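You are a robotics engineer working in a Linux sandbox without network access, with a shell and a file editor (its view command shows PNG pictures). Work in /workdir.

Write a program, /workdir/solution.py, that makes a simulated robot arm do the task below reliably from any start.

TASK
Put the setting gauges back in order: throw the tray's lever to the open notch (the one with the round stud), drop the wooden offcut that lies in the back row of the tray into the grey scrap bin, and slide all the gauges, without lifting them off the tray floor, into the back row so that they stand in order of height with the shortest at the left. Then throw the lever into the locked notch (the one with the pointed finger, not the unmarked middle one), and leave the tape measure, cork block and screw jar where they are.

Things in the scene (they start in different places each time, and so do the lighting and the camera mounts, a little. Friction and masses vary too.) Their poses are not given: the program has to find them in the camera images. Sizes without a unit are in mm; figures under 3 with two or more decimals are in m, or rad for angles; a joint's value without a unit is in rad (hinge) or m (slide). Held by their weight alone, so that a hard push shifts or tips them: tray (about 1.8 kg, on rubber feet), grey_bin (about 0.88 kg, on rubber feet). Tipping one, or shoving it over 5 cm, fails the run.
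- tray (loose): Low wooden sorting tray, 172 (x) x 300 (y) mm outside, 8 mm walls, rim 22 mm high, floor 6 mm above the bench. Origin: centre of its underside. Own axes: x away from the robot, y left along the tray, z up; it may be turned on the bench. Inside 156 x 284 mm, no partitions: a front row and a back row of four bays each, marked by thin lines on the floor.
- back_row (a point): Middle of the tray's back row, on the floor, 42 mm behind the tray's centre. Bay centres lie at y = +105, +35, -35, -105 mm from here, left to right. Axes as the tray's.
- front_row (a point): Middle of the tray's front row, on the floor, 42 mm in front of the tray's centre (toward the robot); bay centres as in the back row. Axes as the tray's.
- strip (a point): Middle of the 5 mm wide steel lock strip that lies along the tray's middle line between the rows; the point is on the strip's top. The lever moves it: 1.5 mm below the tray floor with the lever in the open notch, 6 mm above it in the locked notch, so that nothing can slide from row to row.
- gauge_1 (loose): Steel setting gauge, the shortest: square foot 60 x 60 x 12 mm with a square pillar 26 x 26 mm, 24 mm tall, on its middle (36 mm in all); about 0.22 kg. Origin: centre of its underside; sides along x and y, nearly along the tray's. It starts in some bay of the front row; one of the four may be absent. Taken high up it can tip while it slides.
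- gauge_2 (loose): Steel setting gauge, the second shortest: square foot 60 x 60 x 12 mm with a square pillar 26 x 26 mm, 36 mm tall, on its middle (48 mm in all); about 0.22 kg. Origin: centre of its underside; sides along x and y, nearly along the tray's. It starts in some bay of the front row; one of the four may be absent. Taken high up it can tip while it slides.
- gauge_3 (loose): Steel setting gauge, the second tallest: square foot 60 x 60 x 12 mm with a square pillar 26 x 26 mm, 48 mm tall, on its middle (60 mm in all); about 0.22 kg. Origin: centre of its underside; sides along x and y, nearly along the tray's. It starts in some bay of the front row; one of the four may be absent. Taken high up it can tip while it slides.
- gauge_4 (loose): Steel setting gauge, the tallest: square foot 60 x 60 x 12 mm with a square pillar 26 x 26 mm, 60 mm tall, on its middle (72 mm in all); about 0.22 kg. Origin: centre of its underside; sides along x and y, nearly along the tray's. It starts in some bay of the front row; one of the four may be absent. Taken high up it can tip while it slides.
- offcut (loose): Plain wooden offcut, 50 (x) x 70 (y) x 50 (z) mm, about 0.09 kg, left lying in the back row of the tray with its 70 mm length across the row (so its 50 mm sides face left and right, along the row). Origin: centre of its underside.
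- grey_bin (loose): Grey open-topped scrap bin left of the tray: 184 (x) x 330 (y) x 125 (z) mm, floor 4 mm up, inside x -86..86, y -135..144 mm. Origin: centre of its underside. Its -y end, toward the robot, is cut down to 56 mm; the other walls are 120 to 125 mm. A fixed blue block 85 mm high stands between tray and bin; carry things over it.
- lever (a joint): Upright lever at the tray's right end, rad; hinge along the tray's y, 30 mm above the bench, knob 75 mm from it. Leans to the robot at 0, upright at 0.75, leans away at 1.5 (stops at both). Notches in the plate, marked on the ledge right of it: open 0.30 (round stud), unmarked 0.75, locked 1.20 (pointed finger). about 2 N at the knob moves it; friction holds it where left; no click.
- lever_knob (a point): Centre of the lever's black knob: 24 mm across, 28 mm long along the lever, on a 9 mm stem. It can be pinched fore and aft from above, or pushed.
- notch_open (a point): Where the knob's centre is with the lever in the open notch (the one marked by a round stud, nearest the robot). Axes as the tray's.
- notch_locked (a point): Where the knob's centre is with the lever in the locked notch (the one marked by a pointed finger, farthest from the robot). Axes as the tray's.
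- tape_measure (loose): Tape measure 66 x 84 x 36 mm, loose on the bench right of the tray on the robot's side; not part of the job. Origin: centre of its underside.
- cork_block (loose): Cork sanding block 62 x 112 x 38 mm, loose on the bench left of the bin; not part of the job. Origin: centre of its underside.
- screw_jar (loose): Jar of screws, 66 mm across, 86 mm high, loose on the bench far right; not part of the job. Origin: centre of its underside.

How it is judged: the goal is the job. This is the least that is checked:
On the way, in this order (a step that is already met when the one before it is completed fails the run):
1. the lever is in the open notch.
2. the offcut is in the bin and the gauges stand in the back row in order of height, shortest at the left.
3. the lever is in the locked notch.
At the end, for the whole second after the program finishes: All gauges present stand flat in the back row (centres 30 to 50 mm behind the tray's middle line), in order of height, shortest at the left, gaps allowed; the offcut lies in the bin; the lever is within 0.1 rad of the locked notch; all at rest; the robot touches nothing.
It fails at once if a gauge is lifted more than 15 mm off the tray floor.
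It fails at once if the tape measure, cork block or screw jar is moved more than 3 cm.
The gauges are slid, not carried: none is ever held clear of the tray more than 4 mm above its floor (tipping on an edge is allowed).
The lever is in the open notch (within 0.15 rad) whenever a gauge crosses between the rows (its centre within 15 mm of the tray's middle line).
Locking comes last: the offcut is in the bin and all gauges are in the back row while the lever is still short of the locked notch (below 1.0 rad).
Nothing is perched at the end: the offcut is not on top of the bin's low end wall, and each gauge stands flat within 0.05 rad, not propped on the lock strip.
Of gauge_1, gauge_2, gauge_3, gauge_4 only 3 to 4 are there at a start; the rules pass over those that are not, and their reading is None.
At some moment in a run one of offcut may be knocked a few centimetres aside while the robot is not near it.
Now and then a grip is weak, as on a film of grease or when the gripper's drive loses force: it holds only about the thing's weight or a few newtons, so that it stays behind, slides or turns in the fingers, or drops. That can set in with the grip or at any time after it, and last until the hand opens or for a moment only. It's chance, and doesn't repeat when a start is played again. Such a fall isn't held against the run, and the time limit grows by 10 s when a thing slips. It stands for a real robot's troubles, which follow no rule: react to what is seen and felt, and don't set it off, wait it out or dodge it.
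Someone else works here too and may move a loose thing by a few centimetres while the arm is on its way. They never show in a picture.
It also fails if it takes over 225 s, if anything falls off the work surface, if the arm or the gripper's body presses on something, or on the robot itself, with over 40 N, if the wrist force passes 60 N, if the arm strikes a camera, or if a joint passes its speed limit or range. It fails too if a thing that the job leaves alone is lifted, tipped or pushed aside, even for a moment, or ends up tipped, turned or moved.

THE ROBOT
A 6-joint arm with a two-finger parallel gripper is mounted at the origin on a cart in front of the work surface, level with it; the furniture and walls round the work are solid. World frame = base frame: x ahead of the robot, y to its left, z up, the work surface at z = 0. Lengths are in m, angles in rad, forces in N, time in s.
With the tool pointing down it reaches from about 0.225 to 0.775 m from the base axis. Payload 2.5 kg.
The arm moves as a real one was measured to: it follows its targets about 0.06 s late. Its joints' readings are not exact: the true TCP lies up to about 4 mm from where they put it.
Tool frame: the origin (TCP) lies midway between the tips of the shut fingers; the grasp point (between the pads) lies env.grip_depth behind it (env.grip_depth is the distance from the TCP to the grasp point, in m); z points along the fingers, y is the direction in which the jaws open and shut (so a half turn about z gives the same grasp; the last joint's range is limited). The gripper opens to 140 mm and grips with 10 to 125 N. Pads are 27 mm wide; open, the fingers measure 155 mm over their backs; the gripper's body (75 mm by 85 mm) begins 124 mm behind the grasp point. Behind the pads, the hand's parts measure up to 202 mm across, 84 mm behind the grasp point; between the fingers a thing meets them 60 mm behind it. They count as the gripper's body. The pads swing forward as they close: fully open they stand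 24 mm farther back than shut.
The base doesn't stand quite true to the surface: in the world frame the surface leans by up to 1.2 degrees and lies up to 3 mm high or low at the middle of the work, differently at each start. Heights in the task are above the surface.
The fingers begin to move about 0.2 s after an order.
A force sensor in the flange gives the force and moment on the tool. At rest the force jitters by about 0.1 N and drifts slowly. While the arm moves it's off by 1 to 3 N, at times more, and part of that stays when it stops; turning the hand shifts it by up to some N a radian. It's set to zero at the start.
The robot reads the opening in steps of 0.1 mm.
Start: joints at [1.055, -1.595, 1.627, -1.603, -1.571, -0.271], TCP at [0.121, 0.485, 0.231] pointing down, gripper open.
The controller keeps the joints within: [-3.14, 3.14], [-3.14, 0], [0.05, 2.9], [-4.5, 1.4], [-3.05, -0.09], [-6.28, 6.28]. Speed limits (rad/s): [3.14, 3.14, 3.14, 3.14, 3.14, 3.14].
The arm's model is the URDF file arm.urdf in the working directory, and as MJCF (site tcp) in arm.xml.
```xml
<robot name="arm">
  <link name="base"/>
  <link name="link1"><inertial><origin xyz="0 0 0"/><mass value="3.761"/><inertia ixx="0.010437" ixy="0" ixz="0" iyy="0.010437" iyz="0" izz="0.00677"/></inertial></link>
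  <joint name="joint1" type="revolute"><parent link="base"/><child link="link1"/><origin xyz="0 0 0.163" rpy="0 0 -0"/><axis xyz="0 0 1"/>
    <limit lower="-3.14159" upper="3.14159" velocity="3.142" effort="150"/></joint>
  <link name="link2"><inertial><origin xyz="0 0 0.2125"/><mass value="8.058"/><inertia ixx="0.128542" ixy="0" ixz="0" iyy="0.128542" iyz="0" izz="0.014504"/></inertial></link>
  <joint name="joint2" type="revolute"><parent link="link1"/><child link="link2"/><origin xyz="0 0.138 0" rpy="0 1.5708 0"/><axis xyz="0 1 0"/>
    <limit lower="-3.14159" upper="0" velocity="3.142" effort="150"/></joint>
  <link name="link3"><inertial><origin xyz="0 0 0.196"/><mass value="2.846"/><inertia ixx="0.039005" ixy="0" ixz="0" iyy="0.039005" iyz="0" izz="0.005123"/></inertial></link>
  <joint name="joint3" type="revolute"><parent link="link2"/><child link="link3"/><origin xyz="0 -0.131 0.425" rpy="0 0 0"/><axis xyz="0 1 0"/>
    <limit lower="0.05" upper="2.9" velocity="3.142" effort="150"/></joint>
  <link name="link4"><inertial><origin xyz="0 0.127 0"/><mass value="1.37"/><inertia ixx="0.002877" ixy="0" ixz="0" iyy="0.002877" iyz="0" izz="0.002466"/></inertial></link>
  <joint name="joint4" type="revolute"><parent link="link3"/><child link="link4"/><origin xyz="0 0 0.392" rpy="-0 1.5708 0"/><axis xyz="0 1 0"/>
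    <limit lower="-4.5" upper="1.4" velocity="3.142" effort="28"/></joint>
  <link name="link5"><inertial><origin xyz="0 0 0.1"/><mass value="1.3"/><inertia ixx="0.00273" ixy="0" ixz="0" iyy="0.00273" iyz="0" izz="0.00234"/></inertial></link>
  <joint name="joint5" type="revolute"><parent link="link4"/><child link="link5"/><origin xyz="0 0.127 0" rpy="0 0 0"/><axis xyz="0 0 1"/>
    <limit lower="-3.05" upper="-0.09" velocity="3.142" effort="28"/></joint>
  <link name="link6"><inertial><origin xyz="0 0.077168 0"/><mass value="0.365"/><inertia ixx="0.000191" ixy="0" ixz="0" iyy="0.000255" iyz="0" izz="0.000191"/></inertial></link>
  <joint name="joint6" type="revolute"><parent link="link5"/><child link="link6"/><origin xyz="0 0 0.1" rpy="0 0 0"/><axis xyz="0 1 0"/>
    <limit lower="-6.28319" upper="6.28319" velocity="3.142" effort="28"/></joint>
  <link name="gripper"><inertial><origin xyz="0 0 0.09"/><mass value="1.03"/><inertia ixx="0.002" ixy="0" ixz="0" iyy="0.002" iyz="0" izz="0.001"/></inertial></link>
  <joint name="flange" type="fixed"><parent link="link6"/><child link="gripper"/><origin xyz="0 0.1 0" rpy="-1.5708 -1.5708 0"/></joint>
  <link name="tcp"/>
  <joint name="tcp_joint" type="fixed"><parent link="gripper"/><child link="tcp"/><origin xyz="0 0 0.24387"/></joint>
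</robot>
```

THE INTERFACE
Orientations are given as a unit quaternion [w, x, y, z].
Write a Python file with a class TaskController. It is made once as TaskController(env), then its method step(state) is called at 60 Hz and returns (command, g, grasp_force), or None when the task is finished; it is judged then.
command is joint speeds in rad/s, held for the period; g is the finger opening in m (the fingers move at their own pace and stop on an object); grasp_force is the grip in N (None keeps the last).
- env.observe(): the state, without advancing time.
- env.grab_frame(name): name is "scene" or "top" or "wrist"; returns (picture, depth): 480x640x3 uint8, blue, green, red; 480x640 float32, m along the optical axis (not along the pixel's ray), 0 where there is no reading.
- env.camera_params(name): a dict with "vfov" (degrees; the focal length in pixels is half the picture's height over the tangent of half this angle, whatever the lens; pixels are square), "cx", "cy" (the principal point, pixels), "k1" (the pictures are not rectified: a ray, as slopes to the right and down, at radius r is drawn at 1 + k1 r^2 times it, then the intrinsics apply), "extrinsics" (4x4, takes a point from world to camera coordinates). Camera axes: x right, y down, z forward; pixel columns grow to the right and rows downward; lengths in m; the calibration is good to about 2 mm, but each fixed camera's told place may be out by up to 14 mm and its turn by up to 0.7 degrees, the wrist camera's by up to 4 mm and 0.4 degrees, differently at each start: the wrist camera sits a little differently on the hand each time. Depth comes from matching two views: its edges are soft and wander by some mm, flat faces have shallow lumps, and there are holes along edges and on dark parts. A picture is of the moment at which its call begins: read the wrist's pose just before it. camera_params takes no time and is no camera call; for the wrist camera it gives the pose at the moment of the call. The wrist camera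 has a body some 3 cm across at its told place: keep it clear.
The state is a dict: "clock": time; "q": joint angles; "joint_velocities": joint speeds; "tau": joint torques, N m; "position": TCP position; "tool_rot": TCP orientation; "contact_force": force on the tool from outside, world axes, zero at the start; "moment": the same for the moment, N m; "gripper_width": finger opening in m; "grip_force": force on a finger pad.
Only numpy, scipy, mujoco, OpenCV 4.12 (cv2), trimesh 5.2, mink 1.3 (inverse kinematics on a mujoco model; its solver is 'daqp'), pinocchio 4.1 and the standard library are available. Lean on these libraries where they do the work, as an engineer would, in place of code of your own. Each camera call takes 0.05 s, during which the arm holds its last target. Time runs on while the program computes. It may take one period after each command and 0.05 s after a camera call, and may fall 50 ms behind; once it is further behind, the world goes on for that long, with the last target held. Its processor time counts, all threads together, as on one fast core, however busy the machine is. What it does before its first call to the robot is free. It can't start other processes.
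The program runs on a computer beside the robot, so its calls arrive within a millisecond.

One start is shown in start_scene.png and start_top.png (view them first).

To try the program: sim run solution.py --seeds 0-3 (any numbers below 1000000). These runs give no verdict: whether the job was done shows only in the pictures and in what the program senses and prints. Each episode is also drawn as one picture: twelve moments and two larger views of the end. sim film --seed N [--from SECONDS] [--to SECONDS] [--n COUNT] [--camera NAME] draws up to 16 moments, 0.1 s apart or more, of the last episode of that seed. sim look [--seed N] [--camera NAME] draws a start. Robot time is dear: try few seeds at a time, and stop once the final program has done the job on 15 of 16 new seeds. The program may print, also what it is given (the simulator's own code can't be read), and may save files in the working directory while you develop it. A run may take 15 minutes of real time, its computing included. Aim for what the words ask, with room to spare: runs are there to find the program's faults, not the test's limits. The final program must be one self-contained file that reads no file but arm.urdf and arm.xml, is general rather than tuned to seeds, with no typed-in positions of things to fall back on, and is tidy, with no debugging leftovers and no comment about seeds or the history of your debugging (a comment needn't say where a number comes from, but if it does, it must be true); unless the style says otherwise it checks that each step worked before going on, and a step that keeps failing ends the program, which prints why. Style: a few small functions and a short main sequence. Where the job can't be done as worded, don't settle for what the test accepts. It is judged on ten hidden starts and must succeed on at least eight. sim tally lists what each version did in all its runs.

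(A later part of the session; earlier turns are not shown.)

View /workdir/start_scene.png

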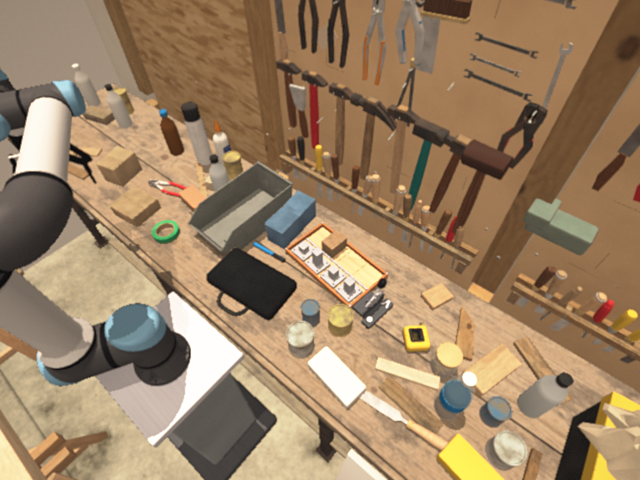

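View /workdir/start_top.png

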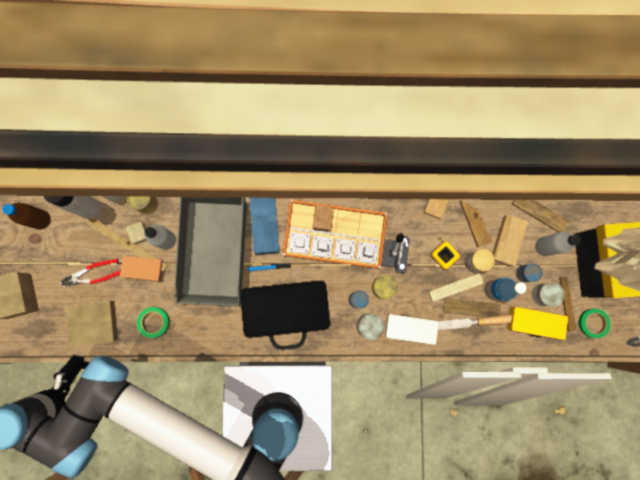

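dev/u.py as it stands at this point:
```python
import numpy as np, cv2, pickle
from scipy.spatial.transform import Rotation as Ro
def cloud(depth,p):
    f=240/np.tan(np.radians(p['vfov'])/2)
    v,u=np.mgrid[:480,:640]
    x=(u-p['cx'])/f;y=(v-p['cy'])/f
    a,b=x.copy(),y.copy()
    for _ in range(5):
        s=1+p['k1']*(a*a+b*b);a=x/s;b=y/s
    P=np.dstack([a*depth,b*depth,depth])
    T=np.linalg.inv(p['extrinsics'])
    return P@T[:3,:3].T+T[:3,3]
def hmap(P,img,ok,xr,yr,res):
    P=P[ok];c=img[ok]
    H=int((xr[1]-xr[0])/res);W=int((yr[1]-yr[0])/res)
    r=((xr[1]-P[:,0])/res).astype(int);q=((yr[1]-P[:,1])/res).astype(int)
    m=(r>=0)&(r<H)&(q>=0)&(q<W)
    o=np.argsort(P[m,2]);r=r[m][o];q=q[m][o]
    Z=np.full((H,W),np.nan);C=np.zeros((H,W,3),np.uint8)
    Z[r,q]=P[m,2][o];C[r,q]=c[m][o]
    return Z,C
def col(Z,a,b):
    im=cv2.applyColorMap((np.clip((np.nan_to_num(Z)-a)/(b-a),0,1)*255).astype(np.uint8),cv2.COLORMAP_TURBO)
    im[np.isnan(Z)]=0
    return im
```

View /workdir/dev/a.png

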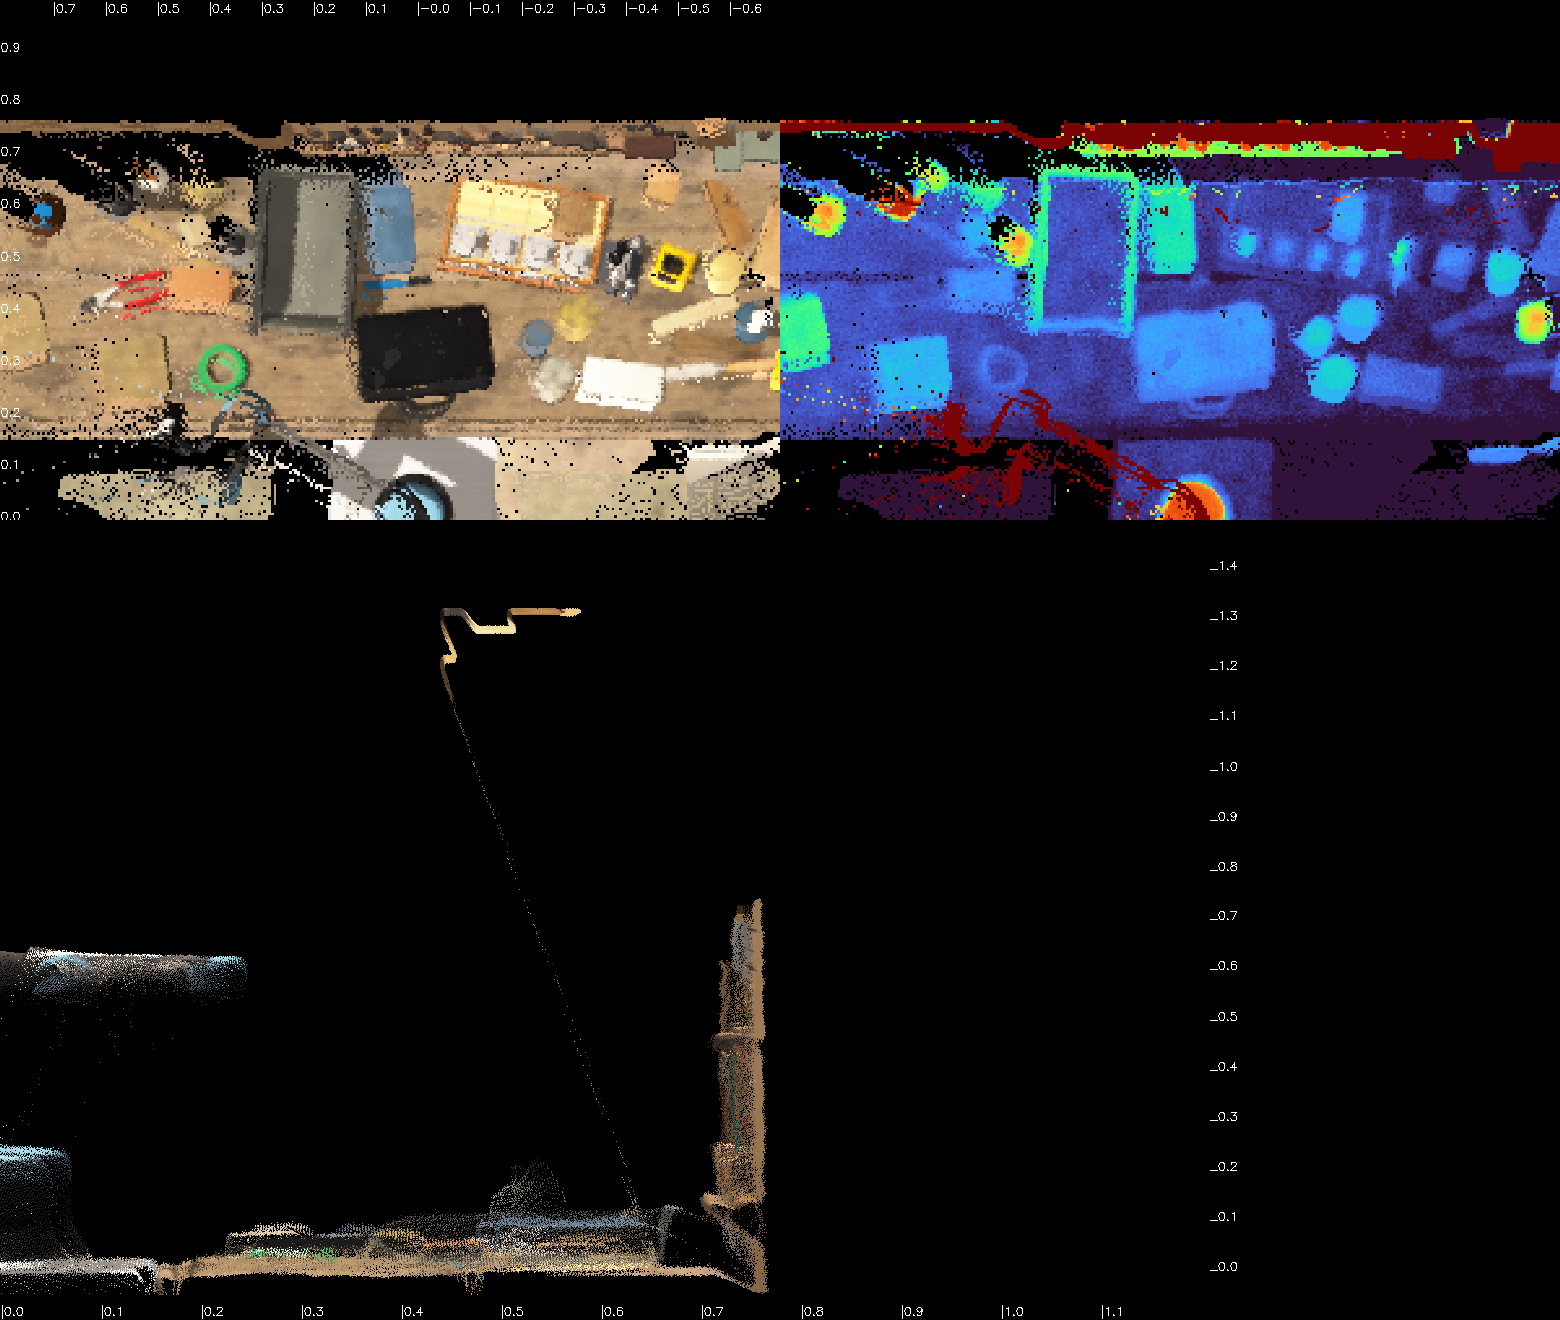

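```bash
cd /workdir; cat > dev/probe1.py <<'E'
import numpy as np, pickle, mujoco, mink
from scipy.spatial.transform import Rotation as Ro
DT=1/60
def down(yaw): return Ro.from_euler('z',yaw).as_matrix()@np.diag([1.,-1,-1])
class TaskController:
    def __init__(s, env):
        s.env=env; s.cfg=mink.Configuration(mujoco.MjModel.from_xml_path('arm.xml'))
        s.task=mink.FrameTask('tcp','site',1,1)
        s.st=env.observe(); s.cfg.update(s.st['q']); s.g=.14
        s.p=s.st['position'].copy(); R=Ro.from_quat(s.st['tool_rot'],scalar_first=True).as_matrix(); s.yaw=np.arctan2(R[1,0],R[0,0])
        s.gen=s.main(); s.D=[]
    def move(s,p,yaw,T):
        p0,y0=s.p.copy(),s.yaw;n=int(T/DT)
        for i in range(1,n+1):
            t=i/n;t=t**3*(10-15*t+6*t*t)
            s.p=p0+(np.array(p)-p0)*t;s.yaw=y0+(yaw-y0)*t
            s.task.set_target(mink.SE3.from_rotation_and_translation(mink.SO3.from_matrix(down(s.yaw)),s.p))
            v=mink.solve_ik(s.cfg,[s.task],DT,'daqp',damping=1e-9)
            s.cfg.integrate_inplace(v,DT)
            yield v
    def snap(s,n='wrist'):
        for _ in range(20): yield np.zeros(6)
        p=s.env.camera_params(n);st=s.env.observe()
        s.D.append((s.env.grab_frame(n),p,st)); print(n,round(st['clock'],2),(st['position']-s.p).round(5),st['q'].round(2),st['contact_force'].round(2),st['gripper_width'])
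    def main(s):
        yield from s.snap('top'); yield from s.snap('scene')
        yield from s.move((.36,.25,.27),.8,1.5)
        yield from s.move((.47,-.17,.17),0,2)
        yield from s.snap()
        yield from s.move((.52,-.17,.17),np.pi/2,1.5)
        yield from s.snap()
        yield from s.move((.57,-.2,.17),np.pi,1.5)
        yield from s.snap()
        s.g=0
        yield from s.move((.57,-.2,.13),np.pi,1.5)
        yield from s.snap()
        s.g=.045
        yield from s.move((.55,-.36,.15),np.pi,1.5)
        yield from s.snap()
        yield from s.move((.55,-.1,.22),np.pi,1.5)
        yield from s.move((.56,.18,.24),np.pi,1.5)
        yield from s.snap()
        pickle.dump(s.D,open('/workdir/dev/p1_%d.pkl'%(int(abs(s.D[0][1]['extrinsics'][0][3])*1e6)),'wb'))
    def step(s,st):
        s.st=st
        v=next(s.gen,None)
        return None if v is None else (v,s.g,20)
E
sim run dev/probe1.py --seeds 0-3; cd dev; cat > v2.py <<'E'
from u import *
import sys
D=pickle.load(open(sys.argv[1],'rb'))
r=[]
for (im,de),p,st in D[2:]:
    Z=cloud(de,p)[...,2];Z[de==0]=np.nan
    r.append(np.hstack([im,col(Z,-.01,.11)]))
cv2.imwrite('a.png',np.vstack(r[:3]));cv2.imwrite('b.png',np.vstack(r[3:]))
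E
python v2.py p1_77428.pkl
```

View /workdir/dev/a.png

View /workdir/dev/b.png

```text
seed 0: ran (16.87 s)
  peaks (forces smoothed over 0.04 s; joint_speed as a share of its limit): {'wrist_N': 1.19, 'joint_speed': 0.62}
  printed:
    top 0.33 [0.e+00 1.e-05 1.e-05] [ 1.05 -1.59  1.63 -1.6  -1.57 -0.27] [-0.03  0.18 -0.11] 0.139954
    scene 0.72 [-1.e-05  1.e-05  1.e-05] [ 1.05 -1.59  1.63 -1.6  -1.57 -0.27] [-0.01  0.08  0.05] 0.139954
    wrist 4.6 [1.e-05 1.e-05 3.e-05] [-0.62 -1.58  1.77 -1.76 -1.57 -0.62] [ 6.33 -6.58 -0.27] 0.139954
    wrist 6.48 [ 1.e-05 -1.e-05  1.e-05] [-0.56 -1.46  1.65 -1.75 -1.57 -2.13] [-2.08  0.47 -0.29] 0.139954
    wrist 8.37 [ 1.e-05 -0.e+00  3.e-05] [-0.56 -1.33  1.49 -1.73 -1.57 -3.7 ] [-9.14 -7.69 -0.08] 0.139954
    wrist 10.25 [ 1.e-05 -1.e-05  2.e-05] [-0.56 -1.31  1.57 -1.83 -1.57 -3.7 ] [-9.21 -8.08  0.61] 0.0
    wrist 12.13 [ 1.e-05 -1.e-05  2.e-05] [-0.78 -1.19  1.36 -1.74 -1.57 -3.93] [-8.87 -7.64 -0.25] 0.044958
    wrist 15.52 [1.e-05 1.e-05 1.e-05] [ 0.08 -1.38  1.37 -1.56 -1.57 -3.06] [-9.34 -8.33  0.1 ] 0.044958
seed 1: ran (16.87 s)
  peaks (forces smoothed over 0.04 s; joint_speed as a share of its limit): {'wrist_N': 1.19, 'joint_speed': 0.62}
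  printed:
    top 0.33 [ 1.e-05 -0.e+00  0.e+00] [ 1.05 -1.59  1.63 -1.6  -1.57 -0.27] [ 0.08 -0.13 -0.17] 0.139954
    scene 0.72 [ 0.e+00 -1.e-05  0.e+00] [ 1.05 -1.59  1.63 -1.6  -1.57 -0.27] [-0.03 -0.02  0.07] 0.139954
    wrist 4.6 [1.e-05 1.e-05 2.e-05] [-0.62 -1.58  1.77 -1.76 -1.57 -0.62] [-6.18  0.46 -0.21] 0.139954
    wrist 6.48 [-1.e-05  0.e+00  1.e-05] [-0.56 -1.46  1.65 -1.75 -1.57 -2.13] [ 0.69  1.13 -0.09] 0.139954
    wrist 8.37 [ 0.e+00 -1.e-05  2.e-05] [-0.56 -1.33  1.49 -1.73 -1.57 -3.7 ] [0.05 8.18 0.29] 0.139954
    wrist 10.25 [-1.e-05 -2.e-05  1.e-05] [-0.56 -1.31  1.57 -1.83 -1.57 -3.7 ] [-0.01  8.11  0.2 ] 0.0
    wrist 12.13 [-2.e-05 -1.e-05 -2.e-05] [-0.78 -1.19  1.36 -1.74 -1.57 -3.93] [ 0.06  8.18 -0.26] 0.044958
    wrist 15.52 [ 0.e+00 -0.e+00  1.e-05] [ 0.08 -1.38  1.37 -1.56 -1.57 -3.06] [ 0.38  7.87 -0.14] 0.044958
seed 2: ran (16.87 s)
  peaks (forces smoothed over 0.04 s; joint_speed as a share of its limit): {'wrist_N': 1.19, 'joint_speed': 0.62}
  printed:
    top 0.33 [-0.e+00  0.e+00  1.e-05] [ 1.05 -1.59  1.63 -1.6  -1.57 -0.27] [ 0.13 -0.09 -0.09] 0.139954
    scene 0.72 [ 1.e-05 -0.e+00  1.e-05] [ 1.05 -1.59  1.63 -1.6  -1.57 -0.27] [-0.14  0.01 -0.27] 0.139954
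    wrist 4.6 [ 0.e+00 -1.e-05  1.e-05] [-0.62 -1.58  1.77 -1.76 -1.57 -0.62] [-1.92 -0.85  0.23] 0.139954
    wrist 6.48 [ 0.e+00 -1.e-05  0.e+00] [-0.56 -1.46  1.65 -1.75 -1.57 -2.13] [0.12 0.22 0.  ] 0.139954
    wrist 8.37 [ 0.e+00 -2.e-05  2.e-05] [-0.56 -1.33  1.49 -1.73 -1.57 -3.7 ] [-1.33  2.73  0.2 ] 0.139954
    wrist 10.25 [ 1.e-05 -1.e-05  2.e-05] [-0.56 -1.31  1.57 -1.83 -1.57 -3.7 ] [-1.26  2.46 -0.04] 0.0
    wrist 12.13 [ 0.e+00 -1.e-05  3.e-05] [-0.78 -1.19  1.36 -1.74 -1.57 -3.93] [-0.89  2.64  0.06] 0.044958
    wrist 15.52 [ 1.e-05 -1.e-05  3.e-05] [ 0.08 -1.38  1.37 -1.56 -1.57 -3.06] [-1.48  2.21  0.27] 0.044958
seed 3: ran (16.87 s)
  peaks (forces smoothed over 0.04 s; joint_speed as a share of its limit): {'wrist_N': 1.2, 'joint_speed': 0.62}; upsets: ['grey_bin was moved 25 mm at 2.9 s']
  printed:
    top 0.33 [ 2.e-05 -1.e-05  0.e+00] [ 1.05 -1.59  1.63 -1.6  -1.57 -0.27] [-0.05  0.03  0.04] 0.139954
    scene 0.72 [ 1.e-05 -1.e-05 -1.e-05] [ 1.05 -1.59  1.63 -1.6  -1.57 -0.27] [-0.06  0.01 -0.19] 0.139954
    wrist 4.6 [-0.e+00 -1.e-05  0.e+00] [-0.62 -1.58  1.77 -1.76 -1.57 -0.62] [ 0.09 -1.96 -0.12] 0.139954
    wrist 6.48 [-0.e+00 -1.e-05  1.e-05] [-0.56 -1.46  1.65 -1.75 -1.57 -2.13] [-0.69  0.35 -0.14] 0.139954
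    wrist 8.37 [-1.e-05 -2.e-05  1.e-05] [-0.56 -1.33  1.49 -1.73 -1.57 -3.7 ] [-2.75 -0.58 -0.4 ] 0.139954
    wrist 10.25 [ 0.e+00 -1.e-05 -0.e+00] [-0.56 -1.31  1.57 -1.83 -1.57 -3.7 ] [-2.56 -0.49 -0.29] 0.0
    wrist 12.13 [-0.e+00 -0.e+00  1.e-05] [-0.78 -1.19  1.36 -1.74 -1.57 -3.93] [-2.46 -0.32 -0.54] 0.044958
    wrist 15.52 [ 1.e-05 -1.e-05  1.e-05] [ 0.08 -1.38  1.37 -1.56 -1.57 -3.06] [-2.21 -0.74 -0.16] 0.044958
seed 0 drawn, picture: /workdir/pics/film_8_0.png
seed 1 drawn, picture: /workdir/pics/film_8_1.png
seed 2 drawn, picture: /workdir/pics/film_8_2.png
seed 3 drawn, picture: /workdir/pics/film_8_3.png
4 run
```

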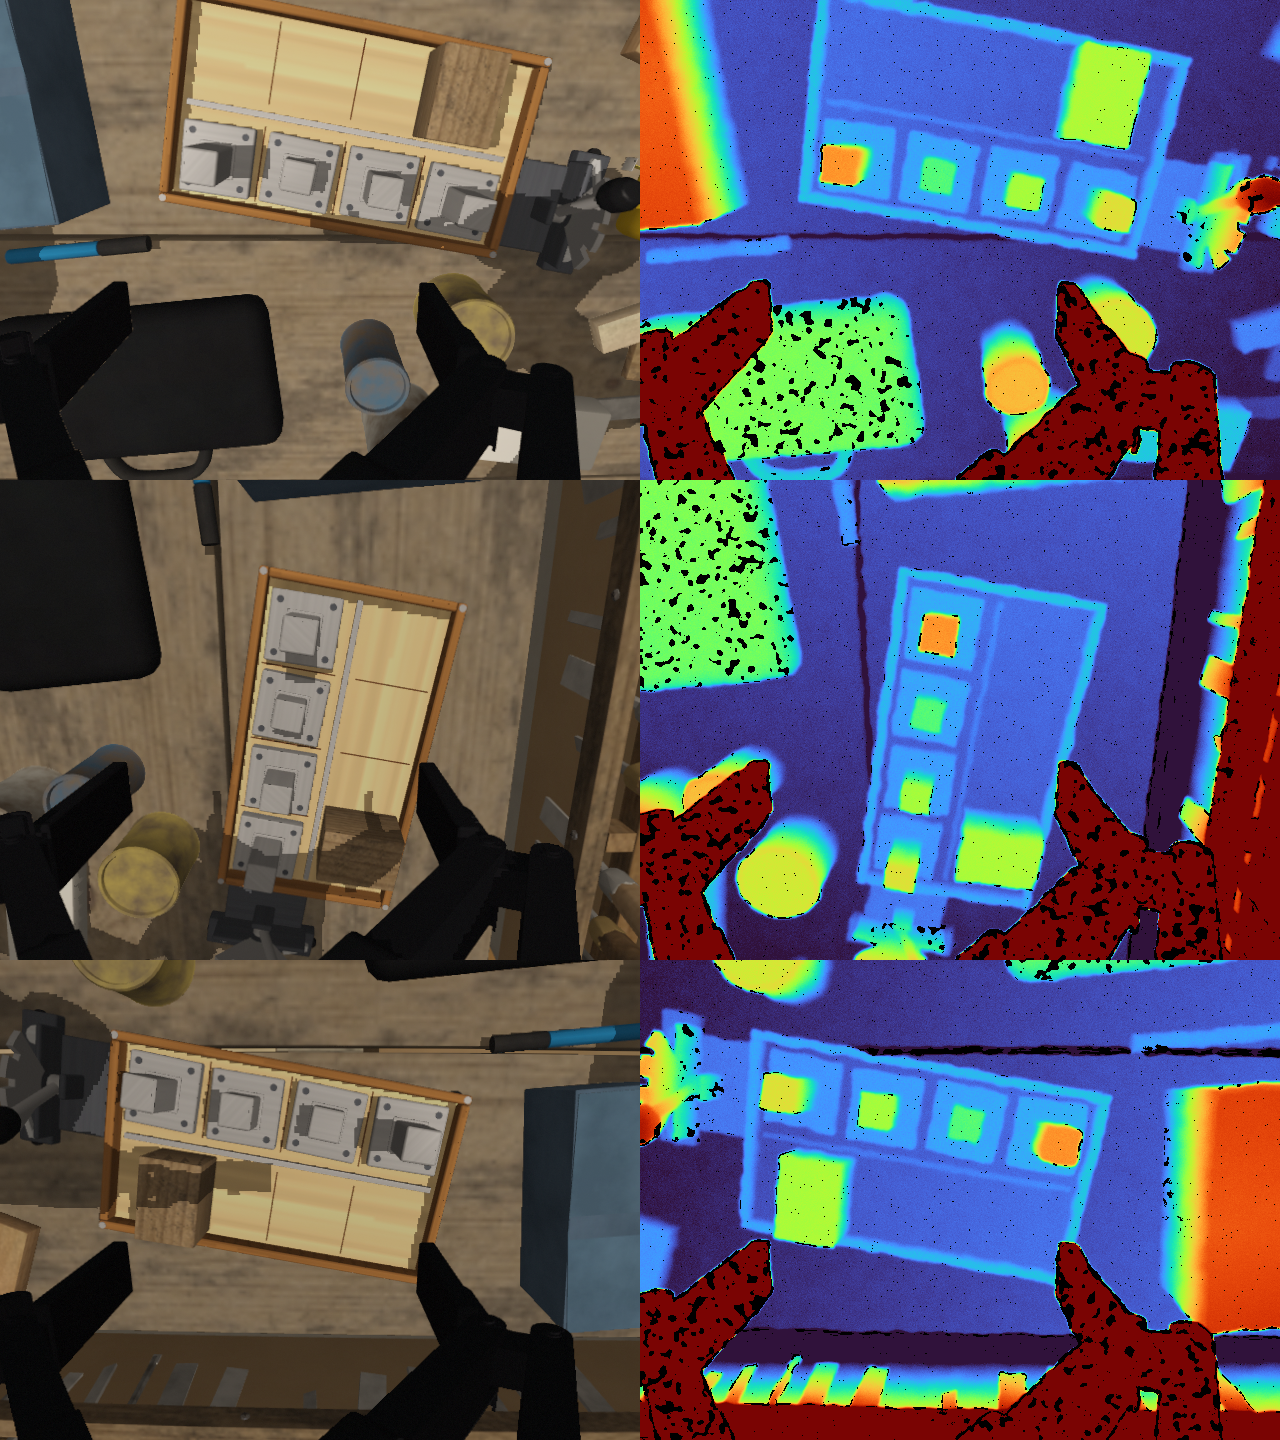

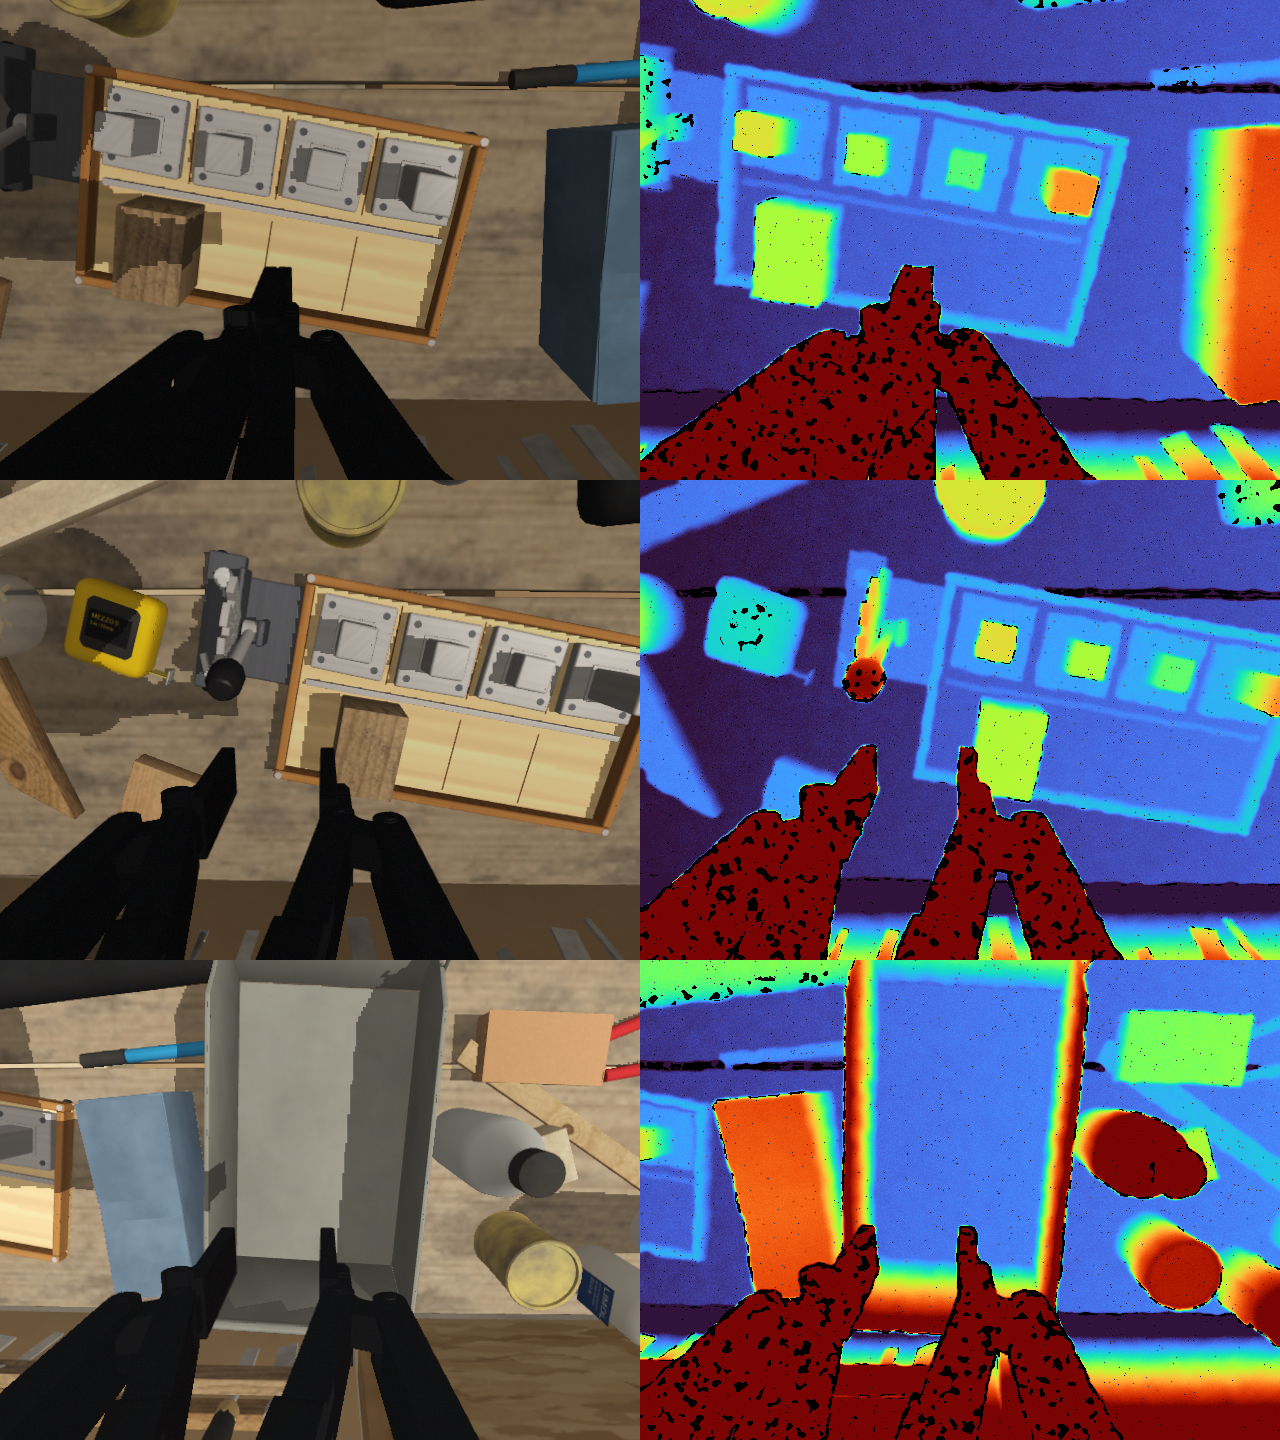

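```bash
cd /workdir/dev; cat > per.py <<'E'
from u import *
from scipy.optimize import least_squares
def frame(x,y,yaw,z=0):
    T=np.eye(4);T[:3,:3]=Ro.from_euler('z',yaw).as_matrix();T[:3,3]=x,y,z;return T
def local(T,P): return (P-T[:3,3])@T[:3,:3]
def level(T,P,z):
    "tilt and raise T so points P (local) lie at z"
    keep=np.ones(len(P),bool);A=np.c_[P[:,:2],np.ones(len(P))]
    keep=abs(P[:,2]-np.median(P[:,2]))<.006
    for tol in (.004,.002,.0015,.0015):
        c=np.linalg.lstsq(A[keep],P[keep,2]-z,rcond=None)[0];keep=abs(A@c+z-P[:,2])<tol
    D=np.eye(4);D[:3,:3]=Ro.from_rotvec([c[1],-c[0],0]).as_matrix();D[2,3]=c[2]
    return T@D
def fit(P,T):
    for tol in (.015,.008,.006,.006):
        L=local(T,P); e=np.maximum(abs(L[:,0])-.082,abs(L[:,1])-.146)
        T=level(T,L[(e<-.008)&(L[:,2]<np.percentile(L[e<-.008,2],10)+.008)],.006)
        L=local(T,P); Q=L[(abs(e)<tol)&(abs(L[:,2]-.022)<.0022)]
        def r(v):
            M=local(frame(*v),Q);return np.maximum(abs(M[:,0])-.082,abs(M[:,1])-.146)
        T=T@frame(*least_squares(r,np.zeros(3),loss='soft_l1',f_scale=.003).x)
    return T
def desc(T): return np.r_[T[:3,3]*1000,Ro.from_matrix(T[:3,:3]).as_euler('xyz',degrees=True)].round(2)
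def match(score,templ,res,yaws):
    best=(-9,)
    for yaw in yaws:
        n=int(.2/res);g=np.mgrid[-n:n+1,-n:n+1].transpose(1,2,0)*res
        L=g@frame(0,0,yaw)[:2,:2]
        t=templ(L[...,0],L[...,1]).astype(np.float32)
        s=cv2.filter2D(score,-1,t,borderType=cv2.BORDER_CONSTANT)
        i=np.unravel_index(s.argmax(),s.shape)
        if s[i]>best[0]:best=(s[i],i,yaw)
    return best
if __name__=='__main__':
  import glob
  rows=[]
  for f in sorted(glob.glob('p1_*')):
    D=pickle.load(open(f,'rb'));print(f)
    res=.004;S=[]
    for (im,de),p,st in D[:2]:
        P=cloud(de,p);ok=(de>0)&(abs(P[...,2]-.015)<.04)
        b,g,r=im.astype(float).transpose(2,0,1);o=(r-b)/(r+b+20)
        from scipy.stats import binned_statistic_2d as bs
        s=bs(P[ok][:,0],P[ok][:,1],o[ok],'mean',[np.arange(.2,.8,res),np.arange(-.7,.7,res)])[0]
        S.append(np.nan_to_num(s,nan=np.nanmedian(s)).astype(np.float32))
    def tm(x,y):
        e=np.maximum(abs(x)-.082,abs(y)-.146);a=abs(e)<.005;b=(e>.008)&(e<.02)|(e<-.008)&(e>-.02)
        return a/a.sum()-b/b.sum()
    for s in S:
        sc,i,yaw=match(s,tm,res,np.arange(-.5,.5,.04));T0=frame(.2+(i[0]+.5)*res,-.7+(i[1]+.5)*res,yaw);print(round(sc,3),desc(T0))
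    rows.append(np.hstack([col(s,0,.7) for s in S]))
    for (im,de),p,st in D[2:7]:
        P=cloud(de,p)[de>0];P=P[P[:,2]<.125]
        T=fit(P,T0);print('   ',desc(T))
    L=local(T,P)
    Z,_=hmap(L,np.zeros((len(L),3),np.uint8),np.ones(len(L),bool),(-.1,.1),(-.26,-.06),.001)
    cv2.imwrite('lev_%s.png'%f,np.hstack([cv2.resize(col(Z,.02,.12),None,fx=2,fy=2,interpolation=0),cv2.resize(im[50:250,130:330][::-1,::-1],None,fx=2,fy=2)]))
    K=L[(L[:,2]>.095)&(L[:,1]<-.17)&(abs(L[:,0])<.08)];print('knob',K.mean(0).round(4),K[:,2].max())
  cv2.imwrite('a.png',cv2.resize(np.vstack(rows),None,fx=2,fy=2))
  cv2.imwrite('b.png',np.vstack([cv2.imread(f) for f in sorted(glob.glob('lev_*'))]))
E
python per.py
```

View /workdir/dev/a.png

View /workdir/dev/b.png

```text
p1_100727.pkl
0.139 [ 558.   -246.      0.      0.      0.     -8.02]
0.133 [ 558.   -230.      0.      0.      0.     -8.02]
    [ 556.73 -234.66   -0.59    0.9    -0.96   -8.35]
    [ 5.5723e+02 -2.3489e+02 -2.1000e-01  6.1000e-01 -8.6000e-01 -8.2600e+00]
    [ 5.5740e+02 -2.3475e+02 -8.0000e-02  6.3000e-01 -1.1800e+00 -8.1700e+00]
    [ 5.5727e+02 -2.3477e+02 -4.0000e-02  6.2000e-01 -1.2100e+00 -8.1600e+00]
    [ 5.5691e+02 -2.3587e+02  3.3000e-01  5.8000e-01 -1.2900e+00 -8.2100e+00]
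knob [-0.0318 -0.1822  0.1145] 0.12228628891761655
p1_77428.pkl
0.199 [ 562.   -210.      0.      0.      0.    -10.31]
0.153 [ 546.   -198.      0.      0.      0.    -10.31]
    [ 5.4778e+02 -2.1736e+02 -2.4200e+00  8.4000e-01  1.5000e-01 -1.0100e+01]
    [ 5.5288e+02 -2.1842e+02 -2.2200e+00  1.0000e+00  2.6000e-01 -1.0140e+01]
    [ 5.5382e+02 -2.1310e+02 -2.4500e+00  1.2400e+00  3.3000e-01 -1.0140e+01]
    [ 5.5388e+02 -2.1354e+02 -2.4300e+00  1.2300e+00  2.0000e-01 -1.0210e+01]
    [ 5.5386e+02 -2.1411e+02 -1.0800e+00  1.2400e+00  3.3000e-01 -1.0210e+01]
knob [-0.01   -0.1835  0.1095] 0.12897549597920102
p1_79828.pkl
0.159 [ 566.   -202.      0.      0.      0.     -8.02]
0.162 [ 582.   -218.      0.      0.      0.     -8.02]
    [ 5.7252e+02 -2.2027e+02  4.0000e-01  1.0000e-01  1.3800e+00 -8.6100e+00]
    [ 5.7213e+02 -2.2467e+02  8.0000e-01 -7.0000e-02  1.4800e+00 -8.4000e+00]
    [ 5.7654e+02 -2.2494e+02  8.0000e-01  4.0000e-02  1.1500e+00 -8.4000e+00]
    [ 5.7645e+02 -2.2525e+02  8.7000e-01  4.0000e-02  1.1200e+00 -8.4200e+00]
    [ 5.7601e+02 -2.2594e+02  1.5500e+00  3.0000e-02  1.1500e+00 -8.5600e+00]
knob [-0.0325 -0.1834  0.1143] 0.1224115929327585
p1_83658.pkl
0.156 [ 582.   -222.      0.      0.      0.      3.44]
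0.145 [ 570.   -226.      0.      0.      0.      3.44]
    [ 5.7421e+02 -2.2459e+02  2.4200e+00  1.1700e+00  2.3000e-01  4.0600e+00]
    [ 577.31 -226.55    2.75    0.8     0.66    4.03]
    [ 5.7910e+02 -2.2362e+02  3.1900e+00  5.5000e-01  2.3000e-01  4.0200e+00]
    [ 5.7916e+02 -2.2381e+02  3.1900e+00  5.5000e-01  9.0000e-02  3.9700e+00]
    [ 5.7835e+02 -2.2448e+02  3.2300e+00  5.5000e-01  2.0000e-01  3.9700e+00]
knob [-0.0073 -0.2029  0.1082] 0.12249944145242496
```

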